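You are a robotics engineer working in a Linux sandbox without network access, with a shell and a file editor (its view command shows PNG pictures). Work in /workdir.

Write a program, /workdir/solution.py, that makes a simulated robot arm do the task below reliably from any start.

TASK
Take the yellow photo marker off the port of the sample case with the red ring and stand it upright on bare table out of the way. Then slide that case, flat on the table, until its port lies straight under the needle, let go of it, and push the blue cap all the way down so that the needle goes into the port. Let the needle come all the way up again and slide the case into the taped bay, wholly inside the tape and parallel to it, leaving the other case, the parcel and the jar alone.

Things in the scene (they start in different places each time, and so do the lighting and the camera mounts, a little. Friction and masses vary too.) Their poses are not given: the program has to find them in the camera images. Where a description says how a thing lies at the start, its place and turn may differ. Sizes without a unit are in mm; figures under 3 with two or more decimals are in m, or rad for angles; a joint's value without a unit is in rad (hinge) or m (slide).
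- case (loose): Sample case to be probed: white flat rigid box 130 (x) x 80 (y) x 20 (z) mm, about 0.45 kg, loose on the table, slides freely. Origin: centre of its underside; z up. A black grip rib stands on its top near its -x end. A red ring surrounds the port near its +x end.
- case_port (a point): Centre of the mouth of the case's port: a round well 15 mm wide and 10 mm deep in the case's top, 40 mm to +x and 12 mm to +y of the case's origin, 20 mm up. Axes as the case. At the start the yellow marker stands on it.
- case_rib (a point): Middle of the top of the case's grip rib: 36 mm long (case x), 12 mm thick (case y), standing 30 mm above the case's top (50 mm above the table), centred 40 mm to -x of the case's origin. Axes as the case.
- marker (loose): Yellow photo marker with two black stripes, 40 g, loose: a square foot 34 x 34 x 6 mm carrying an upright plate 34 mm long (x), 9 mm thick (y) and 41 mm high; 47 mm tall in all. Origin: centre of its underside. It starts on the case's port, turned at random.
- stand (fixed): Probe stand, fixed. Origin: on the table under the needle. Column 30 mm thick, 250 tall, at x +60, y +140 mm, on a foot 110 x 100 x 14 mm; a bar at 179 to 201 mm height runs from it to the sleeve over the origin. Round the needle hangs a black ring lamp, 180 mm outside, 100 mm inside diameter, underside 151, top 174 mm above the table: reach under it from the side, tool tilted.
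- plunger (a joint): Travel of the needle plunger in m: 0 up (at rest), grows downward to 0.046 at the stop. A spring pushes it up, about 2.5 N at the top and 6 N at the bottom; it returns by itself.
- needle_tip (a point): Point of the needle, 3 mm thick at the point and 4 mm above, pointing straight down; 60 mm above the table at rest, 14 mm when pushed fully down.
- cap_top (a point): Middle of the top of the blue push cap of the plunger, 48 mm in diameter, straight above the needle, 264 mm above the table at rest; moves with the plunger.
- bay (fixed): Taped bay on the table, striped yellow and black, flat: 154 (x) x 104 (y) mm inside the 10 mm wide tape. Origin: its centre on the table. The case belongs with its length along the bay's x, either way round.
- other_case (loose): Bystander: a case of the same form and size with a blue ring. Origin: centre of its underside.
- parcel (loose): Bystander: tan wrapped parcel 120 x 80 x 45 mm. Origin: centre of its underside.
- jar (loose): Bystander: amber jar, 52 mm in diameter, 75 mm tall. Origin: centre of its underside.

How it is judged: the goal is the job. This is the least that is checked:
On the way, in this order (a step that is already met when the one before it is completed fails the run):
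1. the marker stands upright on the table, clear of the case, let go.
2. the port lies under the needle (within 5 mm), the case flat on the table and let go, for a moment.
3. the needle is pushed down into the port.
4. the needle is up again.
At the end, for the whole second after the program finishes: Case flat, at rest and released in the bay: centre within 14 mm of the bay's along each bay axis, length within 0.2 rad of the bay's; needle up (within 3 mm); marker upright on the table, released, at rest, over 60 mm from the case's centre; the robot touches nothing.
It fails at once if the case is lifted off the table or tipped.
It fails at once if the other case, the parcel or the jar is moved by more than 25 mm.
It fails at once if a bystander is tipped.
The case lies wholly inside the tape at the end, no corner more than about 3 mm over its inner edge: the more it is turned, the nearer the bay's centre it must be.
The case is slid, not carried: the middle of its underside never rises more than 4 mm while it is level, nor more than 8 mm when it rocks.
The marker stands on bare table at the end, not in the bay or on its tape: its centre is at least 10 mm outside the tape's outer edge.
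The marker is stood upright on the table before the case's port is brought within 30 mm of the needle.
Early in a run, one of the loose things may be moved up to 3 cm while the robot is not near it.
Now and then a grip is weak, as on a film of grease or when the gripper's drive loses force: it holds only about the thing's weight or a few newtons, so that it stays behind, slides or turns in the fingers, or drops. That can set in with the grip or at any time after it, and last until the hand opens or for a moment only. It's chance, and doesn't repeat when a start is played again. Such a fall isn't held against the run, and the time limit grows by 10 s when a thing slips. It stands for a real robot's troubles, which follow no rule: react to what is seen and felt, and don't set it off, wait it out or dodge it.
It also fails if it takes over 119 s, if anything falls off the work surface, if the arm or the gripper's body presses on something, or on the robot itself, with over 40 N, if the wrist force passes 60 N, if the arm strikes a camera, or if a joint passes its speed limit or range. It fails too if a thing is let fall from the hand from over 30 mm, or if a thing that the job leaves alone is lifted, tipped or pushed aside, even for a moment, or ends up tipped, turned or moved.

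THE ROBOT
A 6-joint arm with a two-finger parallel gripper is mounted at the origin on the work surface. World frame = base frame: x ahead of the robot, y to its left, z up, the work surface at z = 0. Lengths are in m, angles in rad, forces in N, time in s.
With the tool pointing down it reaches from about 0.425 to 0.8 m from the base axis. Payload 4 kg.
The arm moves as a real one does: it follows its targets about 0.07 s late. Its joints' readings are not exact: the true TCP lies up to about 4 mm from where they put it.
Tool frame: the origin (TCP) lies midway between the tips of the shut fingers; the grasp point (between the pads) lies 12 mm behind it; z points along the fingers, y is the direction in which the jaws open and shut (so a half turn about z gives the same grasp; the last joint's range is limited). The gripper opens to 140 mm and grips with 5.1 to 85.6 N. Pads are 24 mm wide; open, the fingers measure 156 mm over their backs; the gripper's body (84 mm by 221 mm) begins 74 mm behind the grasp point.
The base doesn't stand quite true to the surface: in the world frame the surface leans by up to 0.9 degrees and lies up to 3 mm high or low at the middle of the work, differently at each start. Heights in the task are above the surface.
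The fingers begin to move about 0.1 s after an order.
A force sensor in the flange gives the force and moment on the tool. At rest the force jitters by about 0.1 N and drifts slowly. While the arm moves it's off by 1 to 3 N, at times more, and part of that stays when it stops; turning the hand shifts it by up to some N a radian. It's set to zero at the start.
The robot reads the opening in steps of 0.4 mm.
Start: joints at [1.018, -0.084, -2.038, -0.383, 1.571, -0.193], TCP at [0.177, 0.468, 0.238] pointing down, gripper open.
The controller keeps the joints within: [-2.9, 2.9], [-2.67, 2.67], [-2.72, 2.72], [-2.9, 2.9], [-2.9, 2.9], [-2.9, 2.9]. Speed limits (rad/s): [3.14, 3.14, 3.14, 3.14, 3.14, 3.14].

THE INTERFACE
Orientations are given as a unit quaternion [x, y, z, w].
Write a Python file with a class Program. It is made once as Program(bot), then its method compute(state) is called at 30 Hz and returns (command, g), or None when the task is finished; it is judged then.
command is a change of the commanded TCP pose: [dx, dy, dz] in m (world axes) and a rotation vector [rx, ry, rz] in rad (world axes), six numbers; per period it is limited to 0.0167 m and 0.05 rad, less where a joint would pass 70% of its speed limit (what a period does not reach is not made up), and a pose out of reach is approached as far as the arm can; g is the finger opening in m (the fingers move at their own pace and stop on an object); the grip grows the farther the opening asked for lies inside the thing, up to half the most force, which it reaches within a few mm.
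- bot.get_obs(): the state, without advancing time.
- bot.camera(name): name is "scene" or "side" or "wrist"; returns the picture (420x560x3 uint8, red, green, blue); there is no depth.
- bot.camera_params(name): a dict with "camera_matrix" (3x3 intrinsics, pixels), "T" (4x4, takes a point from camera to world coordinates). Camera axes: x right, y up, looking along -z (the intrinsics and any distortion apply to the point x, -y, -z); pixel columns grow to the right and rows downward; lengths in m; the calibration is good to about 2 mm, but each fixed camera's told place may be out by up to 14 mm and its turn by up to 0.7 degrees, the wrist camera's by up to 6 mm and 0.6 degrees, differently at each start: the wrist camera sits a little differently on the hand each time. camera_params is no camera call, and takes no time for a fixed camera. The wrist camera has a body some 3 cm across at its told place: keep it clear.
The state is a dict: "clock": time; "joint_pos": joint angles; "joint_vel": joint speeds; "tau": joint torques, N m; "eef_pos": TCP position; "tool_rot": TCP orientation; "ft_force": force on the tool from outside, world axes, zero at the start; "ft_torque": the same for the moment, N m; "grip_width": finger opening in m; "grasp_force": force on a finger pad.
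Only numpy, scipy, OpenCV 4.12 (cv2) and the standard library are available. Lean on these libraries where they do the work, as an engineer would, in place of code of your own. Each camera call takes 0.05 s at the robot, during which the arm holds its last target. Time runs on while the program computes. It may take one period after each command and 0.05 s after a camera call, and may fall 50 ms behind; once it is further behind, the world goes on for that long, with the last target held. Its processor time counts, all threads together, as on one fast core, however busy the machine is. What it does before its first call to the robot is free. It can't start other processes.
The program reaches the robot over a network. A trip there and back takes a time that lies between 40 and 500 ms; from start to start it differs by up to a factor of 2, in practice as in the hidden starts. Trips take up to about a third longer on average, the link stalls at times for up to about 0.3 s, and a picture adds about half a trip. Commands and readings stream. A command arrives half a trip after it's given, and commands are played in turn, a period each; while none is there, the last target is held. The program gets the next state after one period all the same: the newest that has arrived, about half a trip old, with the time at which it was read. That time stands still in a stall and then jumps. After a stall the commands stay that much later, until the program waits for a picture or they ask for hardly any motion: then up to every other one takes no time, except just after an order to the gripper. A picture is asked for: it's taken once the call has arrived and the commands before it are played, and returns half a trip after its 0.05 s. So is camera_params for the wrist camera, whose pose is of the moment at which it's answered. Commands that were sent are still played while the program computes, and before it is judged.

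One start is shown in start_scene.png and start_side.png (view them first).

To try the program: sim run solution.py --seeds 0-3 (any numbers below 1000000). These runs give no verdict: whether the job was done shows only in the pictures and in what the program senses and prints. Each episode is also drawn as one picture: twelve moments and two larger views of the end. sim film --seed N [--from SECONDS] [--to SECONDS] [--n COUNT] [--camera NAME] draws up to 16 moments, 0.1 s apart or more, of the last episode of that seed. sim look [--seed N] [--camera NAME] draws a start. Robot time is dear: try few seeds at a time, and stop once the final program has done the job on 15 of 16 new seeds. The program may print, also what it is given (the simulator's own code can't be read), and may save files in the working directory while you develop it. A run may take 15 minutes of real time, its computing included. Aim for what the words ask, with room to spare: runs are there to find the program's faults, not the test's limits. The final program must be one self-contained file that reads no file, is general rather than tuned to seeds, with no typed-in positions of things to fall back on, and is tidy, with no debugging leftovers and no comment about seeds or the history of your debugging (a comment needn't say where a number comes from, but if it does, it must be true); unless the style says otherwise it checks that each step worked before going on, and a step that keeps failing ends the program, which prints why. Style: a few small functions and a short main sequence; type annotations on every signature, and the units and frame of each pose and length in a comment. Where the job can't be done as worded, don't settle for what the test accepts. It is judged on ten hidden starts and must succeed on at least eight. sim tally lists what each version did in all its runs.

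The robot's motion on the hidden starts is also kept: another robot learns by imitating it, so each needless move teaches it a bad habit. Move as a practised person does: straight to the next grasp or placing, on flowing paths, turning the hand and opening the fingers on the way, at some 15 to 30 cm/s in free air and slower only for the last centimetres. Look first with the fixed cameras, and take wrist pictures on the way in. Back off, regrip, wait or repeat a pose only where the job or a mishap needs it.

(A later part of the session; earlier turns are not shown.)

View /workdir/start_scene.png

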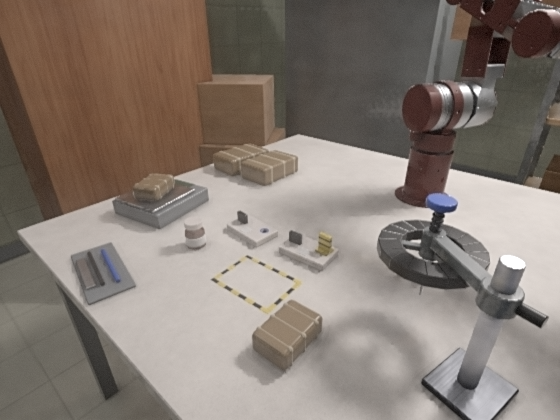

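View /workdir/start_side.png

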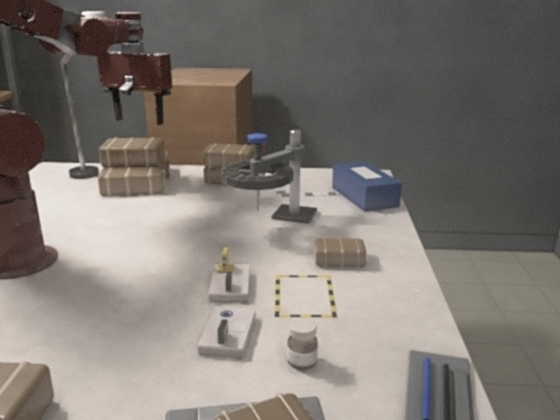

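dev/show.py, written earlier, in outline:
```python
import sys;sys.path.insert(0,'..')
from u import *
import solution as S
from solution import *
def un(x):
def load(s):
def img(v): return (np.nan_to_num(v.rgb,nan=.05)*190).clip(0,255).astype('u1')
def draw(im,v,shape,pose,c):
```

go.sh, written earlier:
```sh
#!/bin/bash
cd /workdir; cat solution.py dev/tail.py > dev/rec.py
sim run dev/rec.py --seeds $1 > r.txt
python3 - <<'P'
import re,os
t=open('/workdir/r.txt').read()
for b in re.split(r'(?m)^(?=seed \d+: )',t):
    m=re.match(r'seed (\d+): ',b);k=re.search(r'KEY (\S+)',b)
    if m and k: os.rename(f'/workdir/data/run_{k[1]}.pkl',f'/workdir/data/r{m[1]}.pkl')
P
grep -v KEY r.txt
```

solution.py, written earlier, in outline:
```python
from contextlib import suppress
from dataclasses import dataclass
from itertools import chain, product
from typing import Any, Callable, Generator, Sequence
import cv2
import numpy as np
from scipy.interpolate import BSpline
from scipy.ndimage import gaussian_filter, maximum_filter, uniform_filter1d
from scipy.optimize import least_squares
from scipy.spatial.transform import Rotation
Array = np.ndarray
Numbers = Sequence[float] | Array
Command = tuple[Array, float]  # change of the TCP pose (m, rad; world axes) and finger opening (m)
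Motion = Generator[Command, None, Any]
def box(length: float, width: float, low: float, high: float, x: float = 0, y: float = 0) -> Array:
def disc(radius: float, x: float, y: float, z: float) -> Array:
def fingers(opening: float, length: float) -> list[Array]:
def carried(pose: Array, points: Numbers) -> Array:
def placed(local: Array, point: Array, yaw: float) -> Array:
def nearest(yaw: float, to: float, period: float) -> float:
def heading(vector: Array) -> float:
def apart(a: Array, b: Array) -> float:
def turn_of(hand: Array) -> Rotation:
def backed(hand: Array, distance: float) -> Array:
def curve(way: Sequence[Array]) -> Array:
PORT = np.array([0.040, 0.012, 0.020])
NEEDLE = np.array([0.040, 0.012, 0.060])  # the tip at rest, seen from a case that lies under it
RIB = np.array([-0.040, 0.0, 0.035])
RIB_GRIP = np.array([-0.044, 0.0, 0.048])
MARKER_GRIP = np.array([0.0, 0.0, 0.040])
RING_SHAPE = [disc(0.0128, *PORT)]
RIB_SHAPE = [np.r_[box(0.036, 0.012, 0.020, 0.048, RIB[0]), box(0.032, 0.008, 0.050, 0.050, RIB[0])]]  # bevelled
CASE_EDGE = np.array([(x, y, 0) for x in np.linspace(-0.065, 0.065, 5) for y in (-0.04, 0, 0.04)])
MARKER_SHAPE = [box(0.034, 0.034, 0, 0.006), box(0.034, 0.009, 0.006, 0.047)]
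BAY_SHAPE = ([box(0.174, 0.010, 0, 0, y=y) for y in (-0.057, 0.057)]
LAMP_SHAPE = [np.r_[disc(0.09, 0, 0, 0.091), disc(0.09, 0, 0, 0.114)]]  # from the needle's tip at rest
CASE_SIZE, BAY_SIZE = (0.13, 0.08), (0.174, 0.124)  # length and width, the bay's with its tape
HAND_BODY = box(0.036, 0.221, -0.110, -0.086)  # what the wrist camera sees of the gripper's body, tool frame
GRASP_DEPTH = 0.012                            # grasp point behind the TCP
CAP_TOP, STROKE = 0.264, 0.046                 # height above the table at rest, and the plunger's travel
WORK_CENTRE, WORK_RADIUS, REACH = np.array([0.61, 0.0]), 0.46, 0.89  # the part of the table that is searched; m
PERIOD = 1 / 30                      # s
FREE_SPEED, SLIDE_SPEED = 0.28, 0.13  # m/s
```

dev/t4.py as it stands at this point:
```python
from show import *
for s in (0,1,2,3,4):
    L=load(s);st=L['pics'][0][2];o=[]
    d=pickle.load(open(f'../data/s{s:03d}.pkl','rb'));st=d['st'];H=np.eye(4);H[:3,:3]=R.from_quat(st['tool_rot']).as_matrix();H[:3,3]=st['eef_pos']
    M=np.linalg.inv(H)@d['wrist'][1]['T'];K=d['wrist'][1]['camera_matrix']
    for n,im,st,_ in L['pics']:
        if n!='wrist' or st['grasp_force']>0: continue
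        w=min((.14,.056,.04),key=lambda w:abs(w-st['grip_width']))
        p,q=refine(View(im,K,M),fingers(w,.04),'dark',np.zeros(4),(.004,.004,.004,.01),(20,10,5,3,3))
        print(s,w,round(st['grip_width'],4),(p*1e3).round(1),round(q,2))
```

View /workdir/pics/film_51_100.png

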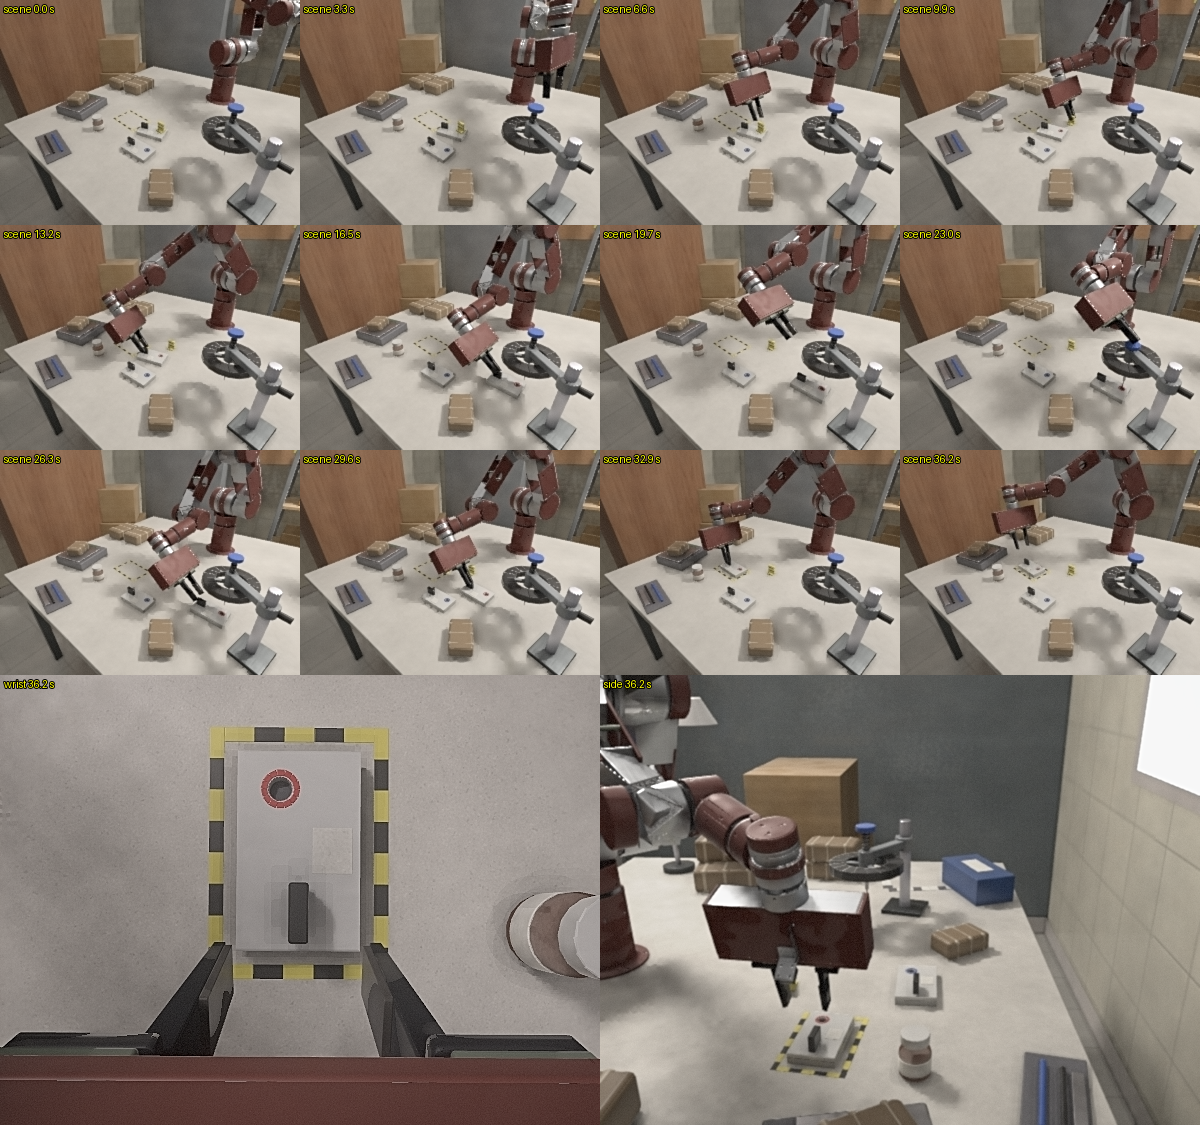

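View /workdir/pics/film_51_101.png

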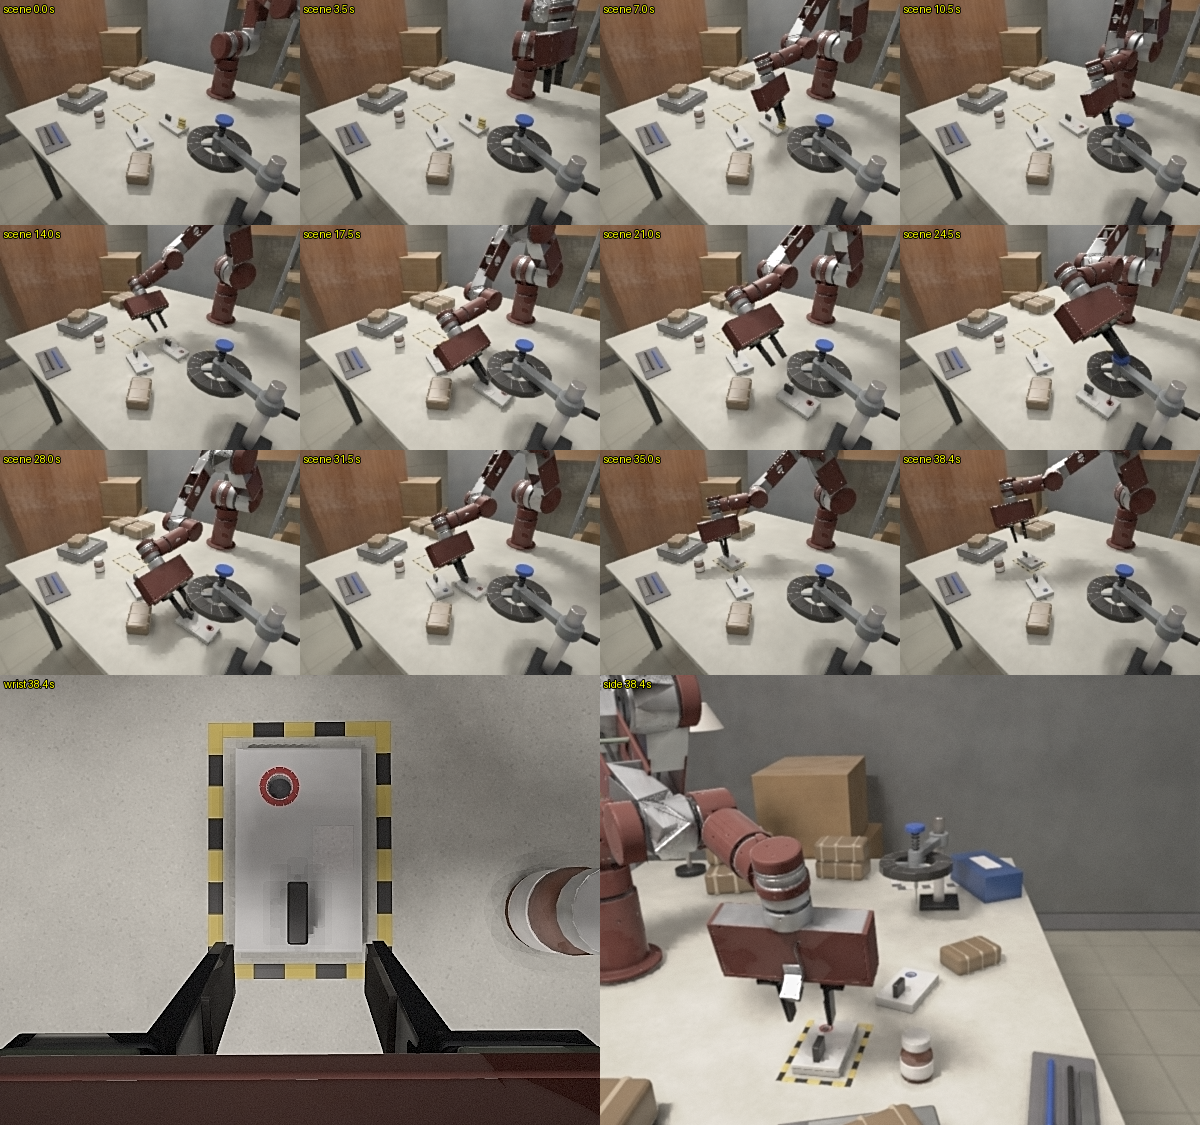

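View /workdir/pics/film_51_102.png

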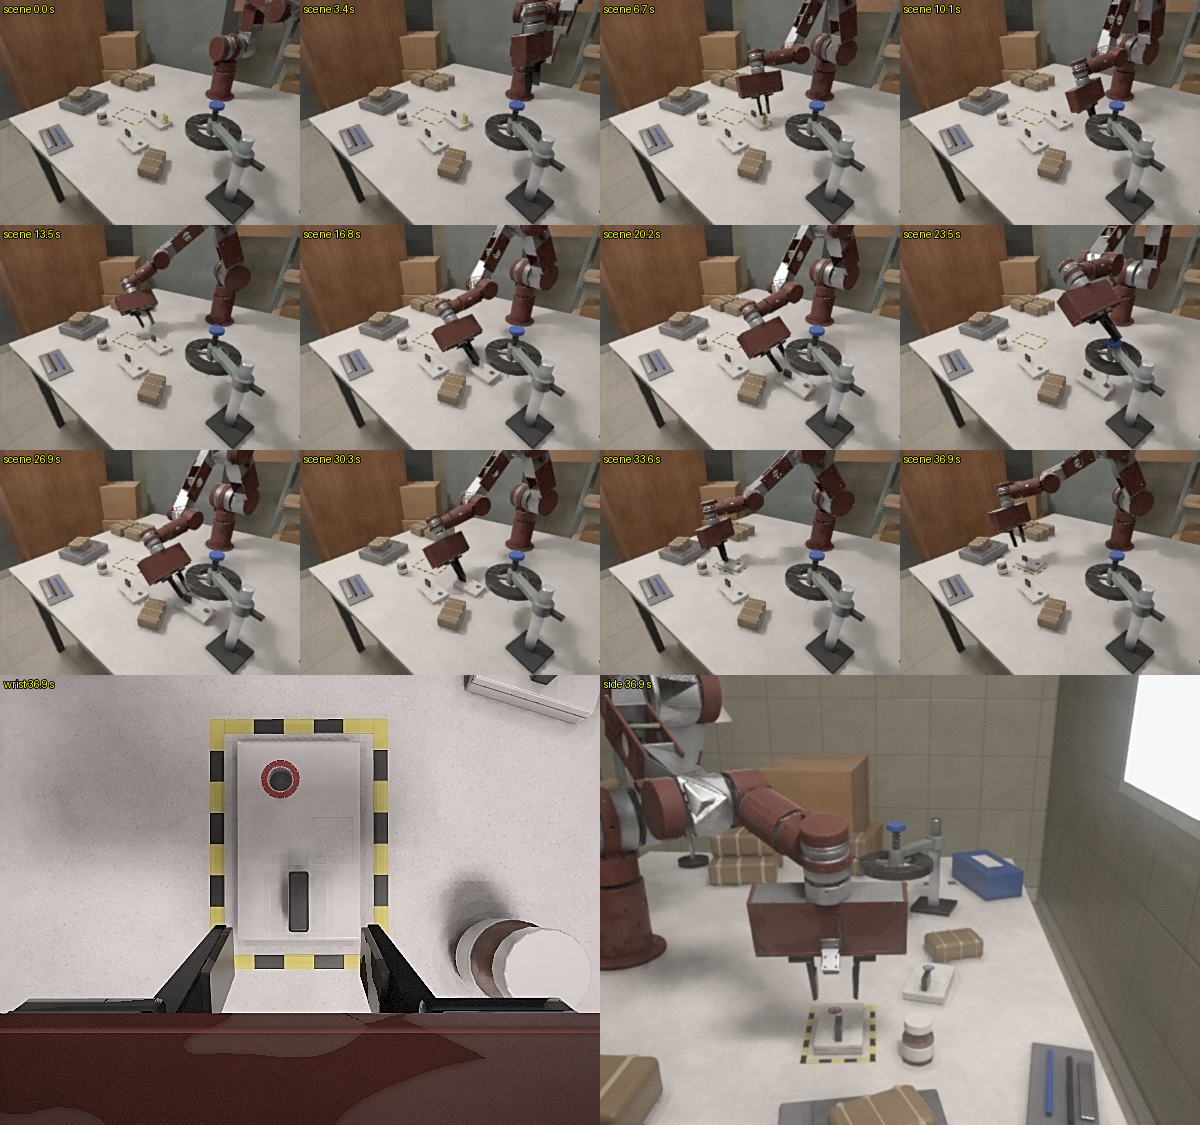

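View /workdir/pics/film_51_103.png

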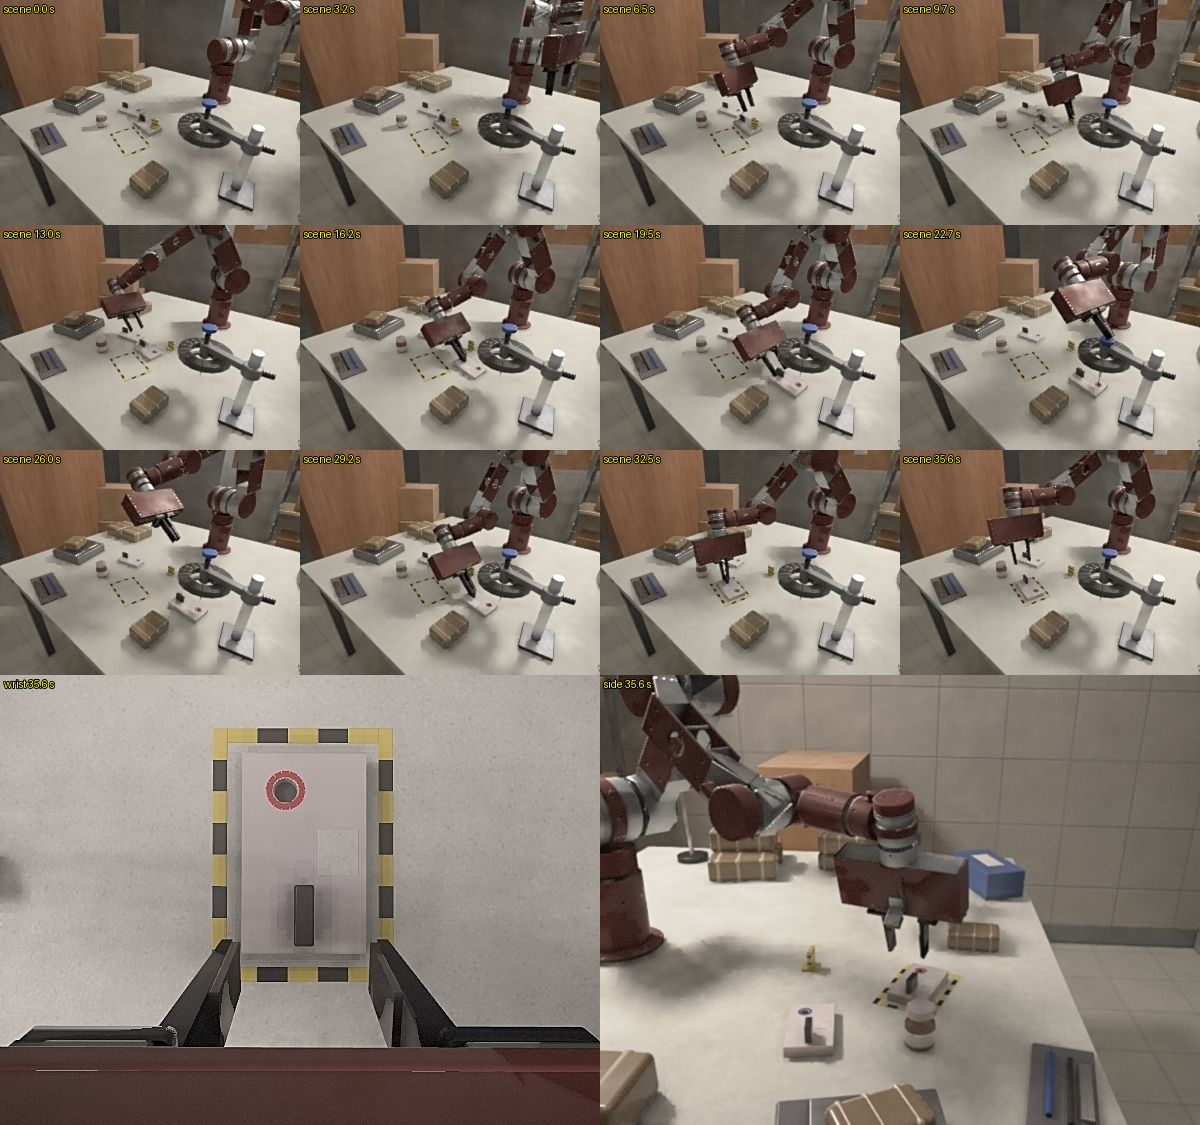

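```bash
cd /workdir && sim film --seed 101 --from 26 --to 35 --n 4 --camera side; sim film --seed 102 --from 25 --to 34 --n 4 --camera side; sim run solution.py --seeds 104-107; python3 - <<'E'
import cv2,glob,numpy as np
f=[sorted(glob.glob(f'/workdir/pics/part_*_{s}.png'))[-1] for s in(101,102)];a=[cv2.imread(x) for x in f];print([x.shape for x in a]);cv2.imwrite('/workdir/m0.png',np.vstack(a))
E
```

View /workdir/m0.png

```text
picture: /workdir/pics/part_3_101.png
picture: /workdir/pics/part_4_102.png
seed 104: ran (35.98 s, 0.42 s of it while the program computed)
  peaks (forces smoothed over 0.04 s; joint_speed as a share of its limit): {'wrist_N': 20.05, 'joint_speed': 0.47}
seed 105: ran (38.34 s, 0.44 s of it while the program computed)
  peaks (forces smoothed over 0.04 s; joint_speed as a share of its limit): {'wrist_N': 18.75, 'joint_speed': 0.49}
seed 106: ran (7.27 s, 0.17 s of it while the program computed)
  peaks (forces smoothed over 0.04 s; joint_speed as a share of its limit): {'wrist_N': 7.39, 'joint_speed': 0.33}
  printed:
    Stopped: the marker is not seen standing upright.
seed 107: ran (38.03 s, 0.43 s of it while the program computed)
  peaks (forces smoothed over 0.04 s; joint_speed as a share of its limit): {'wrist_N': 17.74, 'joint_speed': 0.39}
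seed 104 drawn, picture: /workdir/pics/film_55_104.png
seed 105 drawn, picture: /workdir/pics/film_55_105.png
seed 106 drawn, picture: /workdir/pics/film_55_106.png
seed 107 drawn, picture: /workdir/pics/film_55_107.png
4 run
[(900, 1200, 3), (900, 1200, 3)]
```

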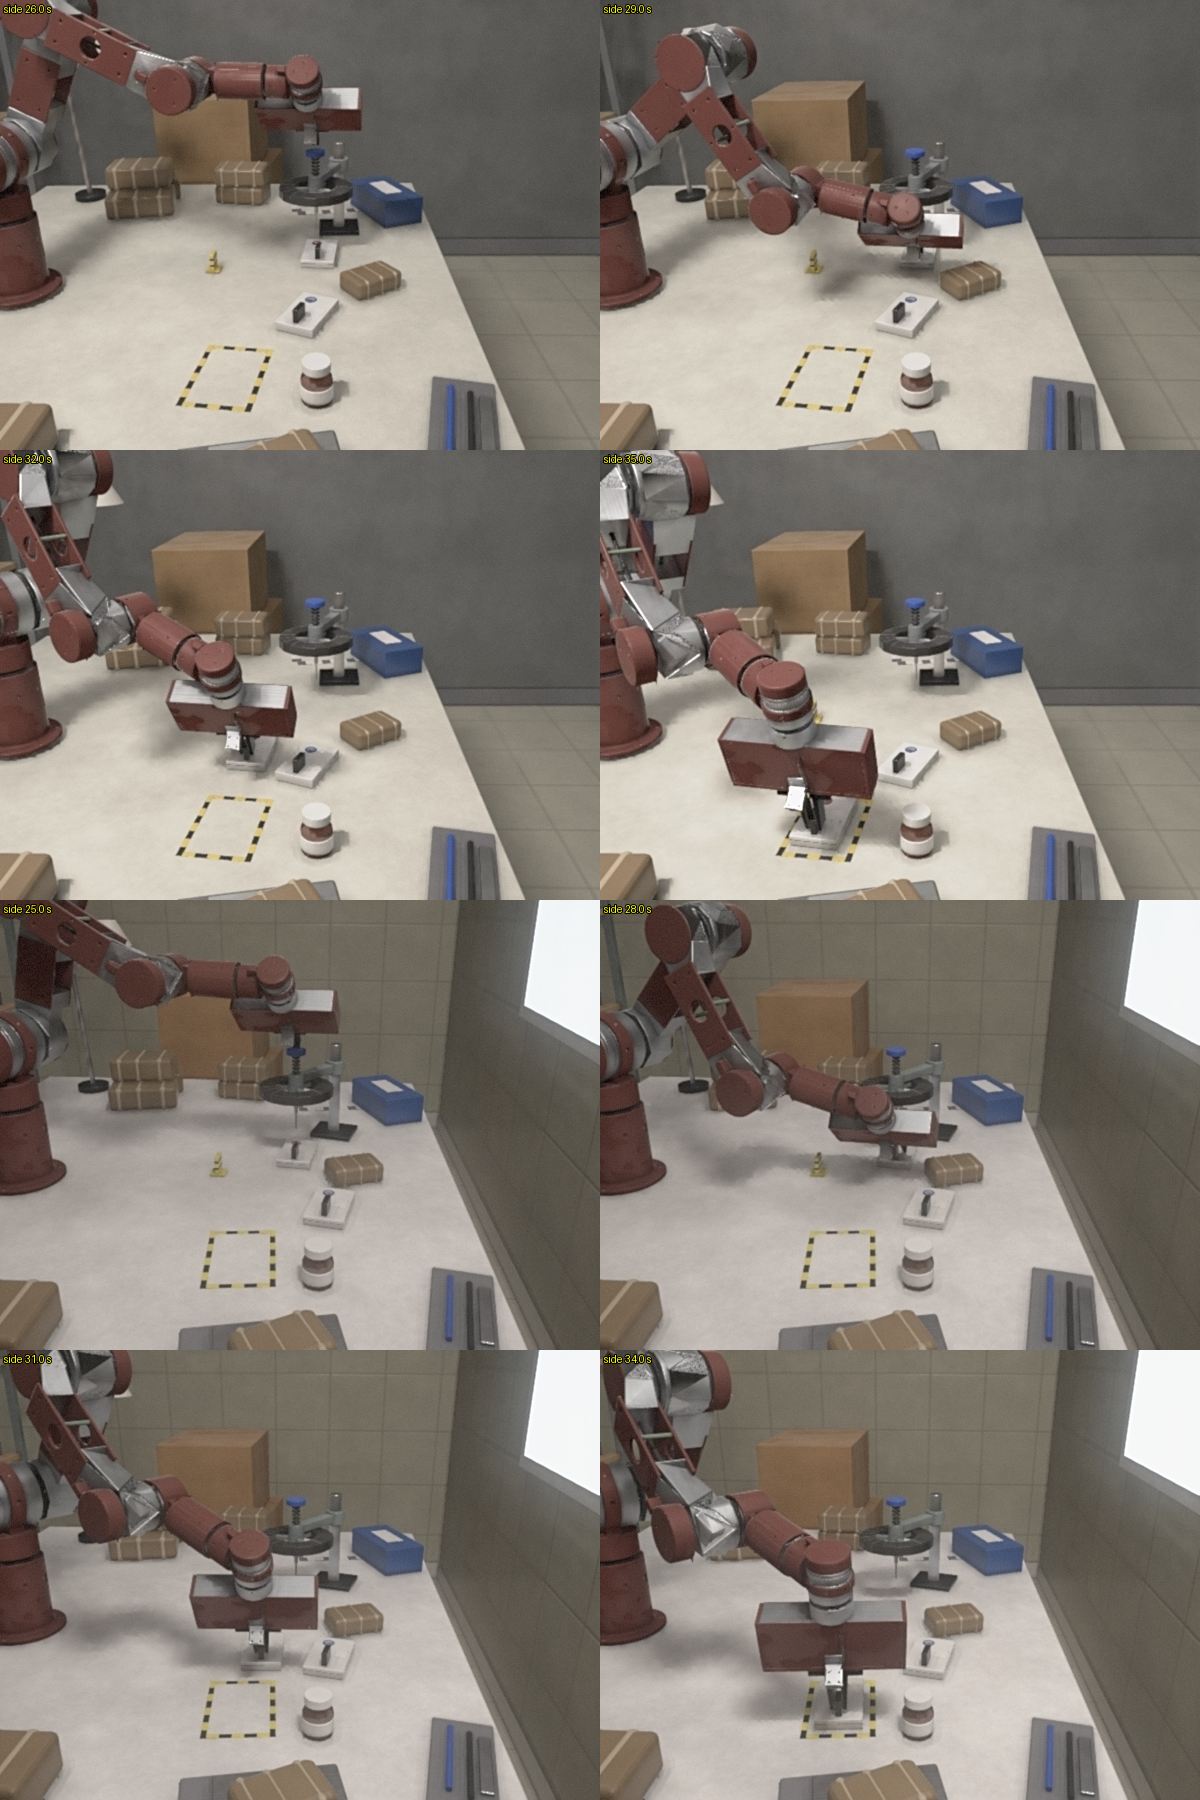

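```bash
cd /workdir/dev && ./go.sh 106 | cut -c1-170; python3 show.py 106
```

View /workdir/m0.png

View /workdir/pics/film_55_106.png

```text
seed 106: ran (7.9 s, 0.17 s of it while the program computed)
  peaks (forces smoothed over 0.04 s; joint_speed as a share of its limit): {'wrist_N': 7.31, 'joint_speed': 0.33}
  printed:
    mount (array([ 0.0006,  0.0001, -0.0011, -0.0003]), np.float64(0.6111111111111112))
      5.8 ! see_marker the marker is not seen standing upright [0.02, 0.05, 0.11, 0.12, 0.16, 0.2]
    Stopped: the marker is not seen standing upright.
seed 106 drawn, picture: /workdir/pics/film_56_106.png
1 run
```

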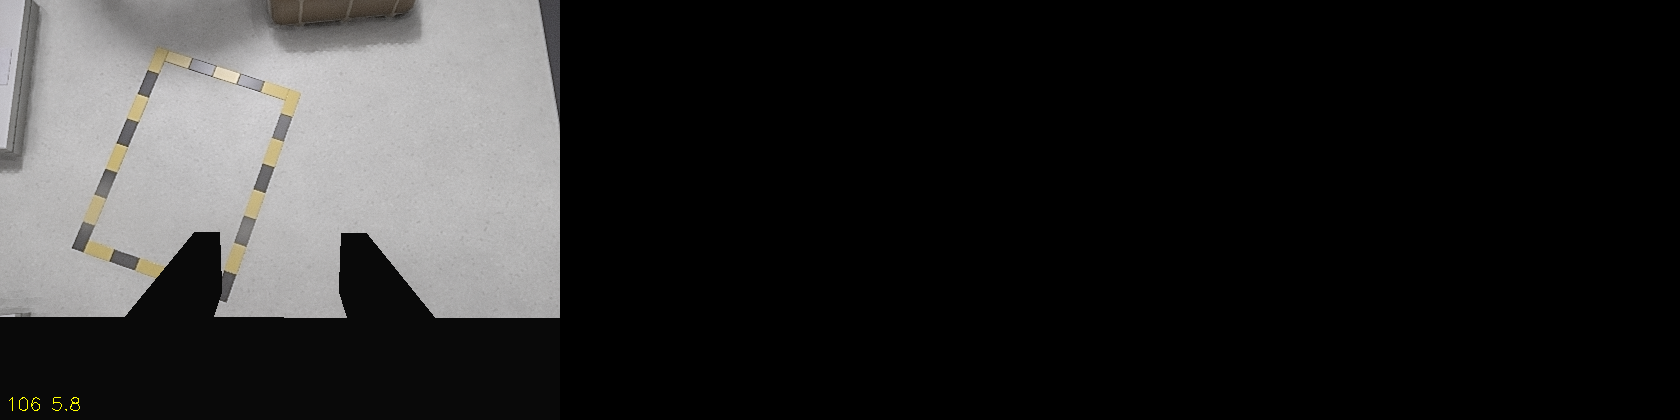

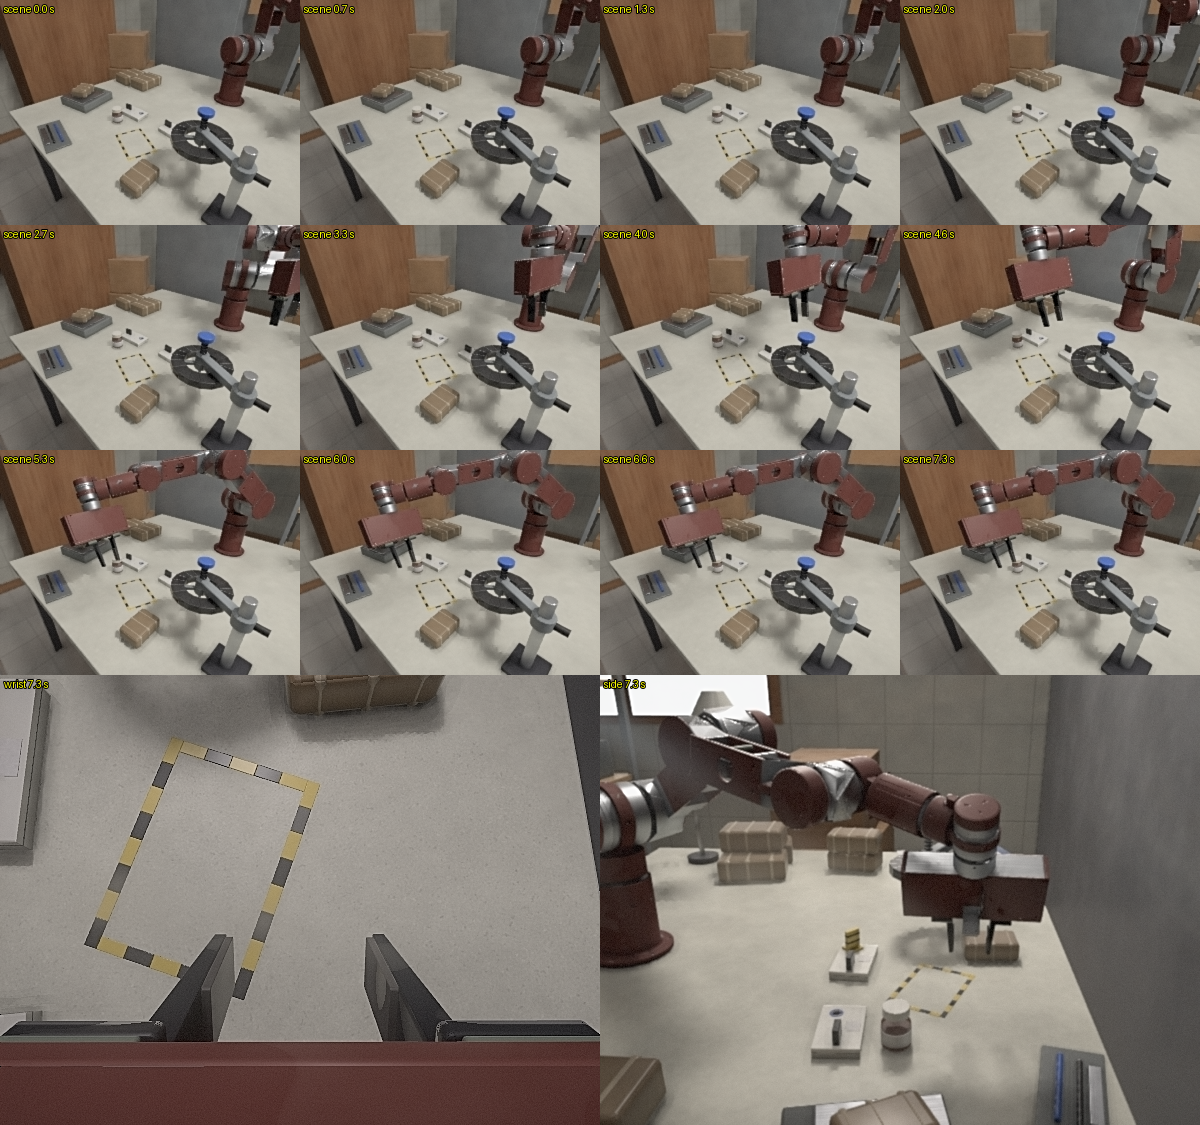

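```bash
cd /workdir && cat dev/probe0.py; cat dev/u.py | head -30
```

```text
import numpy as np, pickle, time, os
class Program:
    def __init__(s,bot):
        s.bot=bot
    def compute(s,st):
        b=s.bot; d={'st':st}
        for n in ('scene','side','wrist'):
            d[n]=(b.camera(n),b.camera_params(n))
        k=f'{time.time():.3f}'
        print(k, b.get_obs()['clock'])
        pickle.dump(d,open(f'/workdir/data/start_{k}.pkl','wb'))
        return None
import numpy as np, pickle, glob, cv2
from scipy.spatial.transform import Rotation as R
np.set_printoptions(precision=4,suppress=True,linewidth=150)
def proj(p,P):
    T=p['T'];c=(np.asarray(P)-T[:3,3])@T[:3,:3]*[1,-1,-1]
    u=c@p['camera_matrix'].T
    return u[...,:2]/u[...,2:]
def ortho(im,p,z=0,x0=.2,x1=1.0,y0=-.5,y1=.5,res=.001):
    X,Y=np.meshgrid(np.arange(x0,x1,res),np.arange(y1,y0,-res))
    uv=proj(p,np.dstack([X,Y,X*0+z])).astype('f4')
    return cv2.remap(im,uv[...,0],uv[...,1],cv2.INTER_CUBIC)
def ray(p,uv):
    d=np.linalg.inv(p['camera_matrix'])@[uv[0],uv[1],1]*[1,-1,-1]
    d=p['T'][:3,:3]@d
    return p['T'][:3,3],d/np.linalg.norm(d)
def onz(p,uv,z):
    o,d=ray(p,uv);return o+d*(z-o[2])/d[2]
```

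```bash
cd /workdir && sim run dev/probe0.py --seeds 200-223 > r.txt; python3 - <<'E'
import re,os,pickle,sys
t=open('/workdir/r.txt').read()
for b in re.split(r'(?m)^(?=seed \d+: )',t):
    m=re.match(r'seed (\d+): ',b);k=re.search(r'(\d{10}\.\d{3})',b)
    if m and k: os.rename(f'/workdir/data/start_{k[1]}.pkl',f'/workdir/data/s{m[1]}.pkl')
os.chdir('dev');sys.path.insert(0,'.')
from show import load
for s in(106,20,21,22):
    P=load(s)['pics'];d={}
    for n,im,st,p in P[1:3]: d[n]=(im,p)
    pickle.dump(d,open(f'../data/s{s:03d}.pkl','wb'))
E
head -3 r.txt; cd dev; cat > tw.py <<'E'
import sys;sys.path.insert(0,'..')
from u import *
from solution import *
import time
cv2.setNumThreads(1)
fs=sorted(glob.glob('../data/s[0-9]*.pkl'));out=[]
if len(sys.argv)>1: fs=[f for f in fs if f[-7:-4] in sys.argv[1:]]
for f in fs:
    d=pickle.load(open(f,'rb'));t=time.process_time()
    views=[View(d[n][0],d[n][1]['camera_matrix'],d[n][1]['T']) for n in('scene','side')]
    ims=[d[n][0].copy() for n in('scene','side')]
    try:
        sc=see_scene(views);t=time.process_time()-t;spot=plan_spot(sc)
        print(f[-7:-4],'%.2f'%t,'case',sc.case[:2].round(3),round(np.degrees(sc.case[3])),'bay',sc.bay[:2].round(2),'other',sc.places[0][:2].round(2),round(np.degrees(sc.other_yaw)),'parcel',sc.places[1][:2].round(2),'jar',sc.places[2][:2].round(2),'spot',spot.round(2))
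        for v,im in zip(views,ims):
            for pose,sh,c in((sc.case,box(.13,.08,.02,.02),(255,0,0)),(sc.bay,box(.174,.124,0,0),(0,160,0)),(placed(PORT,sc.places[0],sc.other_yaw),box(.13,.08,.02,.02),(0,0,255)),(sc.places[1],disc(.03,0,0,0),(0,255,255)),(sc.places[2],disc(.026,0,0,0),(255,0,255))):
                cv2.polylines(im,[cv2.convexHull(v.project(carried(pose,sh)).astype('i4'))],True,c,1)
    except Failure as e: print(f,e)
    im=np.hstack([ims[0][160:390,150:450],ims[1][170:400,170:430]]);cv2.putText(im,f[-7:-4],(5,20),0,.6,(255,0,0),2);out.append(im)
for k in range(0,len(out),24):
    o=out[k:k+24];o+=[im*0]*(-len(o)%3)
    cv2.imwrite(f'../m{k//24}.png',np.vstack([np.hstack(o[i:i+3]) for i in range(0,len(o),3)])[...,::-1])
E
python3 tw.py 106 $(seq 200 223)
```

View /workdir/m0.png

```text
seed 200: ran (2.96 s)
  peaks (forces smoothed over 0.04 s; joint_speed as a share of its limit): {'wrist_N': 0.12, 'joint_speed': 0.0}
  printed:
106 0.55 case [ 0.75  -0.095] -106 bay [ 0.68 -0.13] other [ 0.51 -0.26] 90 parcel [0.8  0.02] jar [ 0.63 -0.32] spot [ 0.51 -0.16]
200 0.52 case [ 0.553 -0.039] 86 bay [ 0.51 -0.27] other [ 0.7  -0.05] 91 parcel [0.81 0.09] jar [ 0.64 -0.28] spot [0.44 0.04]
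201 0.51 case [ 0.54  -0.056] 81 bay [ 0.52 -0.28] other [ 0.66 -0.06] 88 parcel [0.8  0.04] jar [ 0.67 -0.3 ] spot [0.43 0.04]
202 0.50 case [ 0.475 -0.018] 105 bay [ 0.68 -0.12] other [ 0.54 -0.28] 67 parcel [0.76 0.03] jar [ 0.65 -0.34] spot [0.41 0.16]
203 0.48 case [ 0.517 -0.026] 79 bay [ 0.54 -0.28] other [ 0.7  -0.06] 100 parcel [0.83 0.09] jar [ 0.7  -0.35] spot [0.42 0.09]
204 0.50 case [ 0.543 -0.066] 76 bay [ 0.51 -0.29] other [ 0.65 -0.07] 78 parcel [0.82 0.07] jar [ 0.72 -0.31] spot [0.43 0.09]
205 0.49 case [ 0.528 -0.088] 64 bay [ 0.52 -0.28] other [ 0.68 -0.05] 85 parcel [0.83 0.06] jar [ 0.75 -0.38] spot [ 0.43 -0.01]
206 0.50 case [ 0.533 -0.134] 97 bay [ 0.69 -0.11] other [ 0.51 -0.27] 84 parcel [0.78 0.09] jar [ 0.68 -0.27] spot [ 0.42 -0.13]
207 0.50 case [ 0.57  -0.057] 69 bay [ 0.66 -0.12] other [ 0.49 -0.26] 93 parcel [0.77 0.05] jar [ 0.69 -0.29] spot [ 0.44 -0.02]
208 0.49 case [ 0.568 -0.025] 99 bay [ 0.69 -0.12] other [ 0.52 -0.24] 74 parcel [0.87 0.08] jar [ 0.73 -0.28] spot [ 0.45 -0.02]
209 0.51 case [ 0.51  -0.067] 90 bay [ 0.51 -0.28] other [ 0.73 -0.05] 65 parcel [0.85 0.1 ] jar [ 0.66 -0.28] spot [0.43 0.08]
210 0.50 case [ 0.453 -0.107] 70 bay [ 0.54 -0.27] other [ 0.7  -0.05] 60 parcel [0.76 0.06] jar [ 0.74 -0.34] spot [0.43 0.1 ]
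211 0.49 case [0.559 0.005] 104 bay [ 0.68 -0.1 ] other [ 0.5 -0.2] 96 parcel [0.77 0.05] jar [ 0.7  -0.32] spot [0.44 0.01]
212 0.50 case [ 0.449 -0.102] 85 bay [ 0.68 -0.11] other [ 0.52 -0.27] 88 parcel [0.77 0.05] jar [ 0.69 -0.29] spot [ 0.54 -0.18]
213 0.51 case [ 0.511 -0.047] 73 bay [ 0.68 -0.13] other [ 0.53 -0.23] 76 parcel [0.81 0.03] jar [ 0.64 -0.36] spot [0.43 0.09]
214 0.52 case [ 0.705 -0.061] -56 bay [ 0.68 -0.12] other [ 0.56 -0.24] 69 parcel [0.77 0.07] jar [ 0.67 -0.35] spot [ 0.51 -0.14]
215 0.52 case [ 0.482 -0.124] 84 bay [ 0.69 -0.11] other [ 0.52 -0.27] 72 parcel [0.79 0.09] jar [ 0.69 -0.28] spot [0.42 0.08]
216 0.49 case [ 0.716 -0.099] -83 bay [ 0.67 -0.14] other [ 0.51 -0.27] 104 parcel [0.75 0.03] jar [ 0.7 -0.4] spot [ 0.65 -0.3 ]
217 0.49 case [0.452 0.001] 105 bay [ 0.67 -0.11] other [ 0.56 -0.23] 78 parcel [0.81 0.13] jar [ 0.7  -0.34] spot [0.4  0.18]
218 0.51 case [ 0.537 -0.12 ] 68 bay [ 0.51 -0.27] other [ 0.7  -0.05] 62 parcel [0.83 0.05] jar [ 0.65 -0.34] spot [ 0.43 -0.05]
219 0.50 case [ 0.551 -0.005] 70 bay [ 0.68 -0.12] other [ 0.52 -0.25] 89 parcel [0.81 0.13] jar [ 0.69 -0.37] spot [0.45 0.07]
220 0.49 case [ 0.45  -0.083] 100 bay [ 0.69 -0.13] other [ 0.49 -0.3 ] 105 parcel [0.76 0.04] jar [ 0.71 -0.34] spot [0.42 0.12]
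221 0.53 case [ 0.517 -0.11 ] 61 bay [ 0.68 -0.14] other [ 0.52 -0.25] 103 parcel [0.81 0.07] jar [ 0.68 -0.37] spot [0.44 0.05]
222 0.51 case [ 0.592 -0.052] 88 bay [ 0.68 -0.14] other [ 0.48 -0.3 ] 71 parcel [0.79 0.08] jar [ 0.72 -0.32] spot [ 0.46 -0.04]
223 0.38 case [ 0.471 -0.044] 97 bay [ 0.69 -0.12] other [ 0.56 -0.24] 84 parcel [0.77 0.04] jar [ 0.68 -0.38] spot [0.4  0.16]
```

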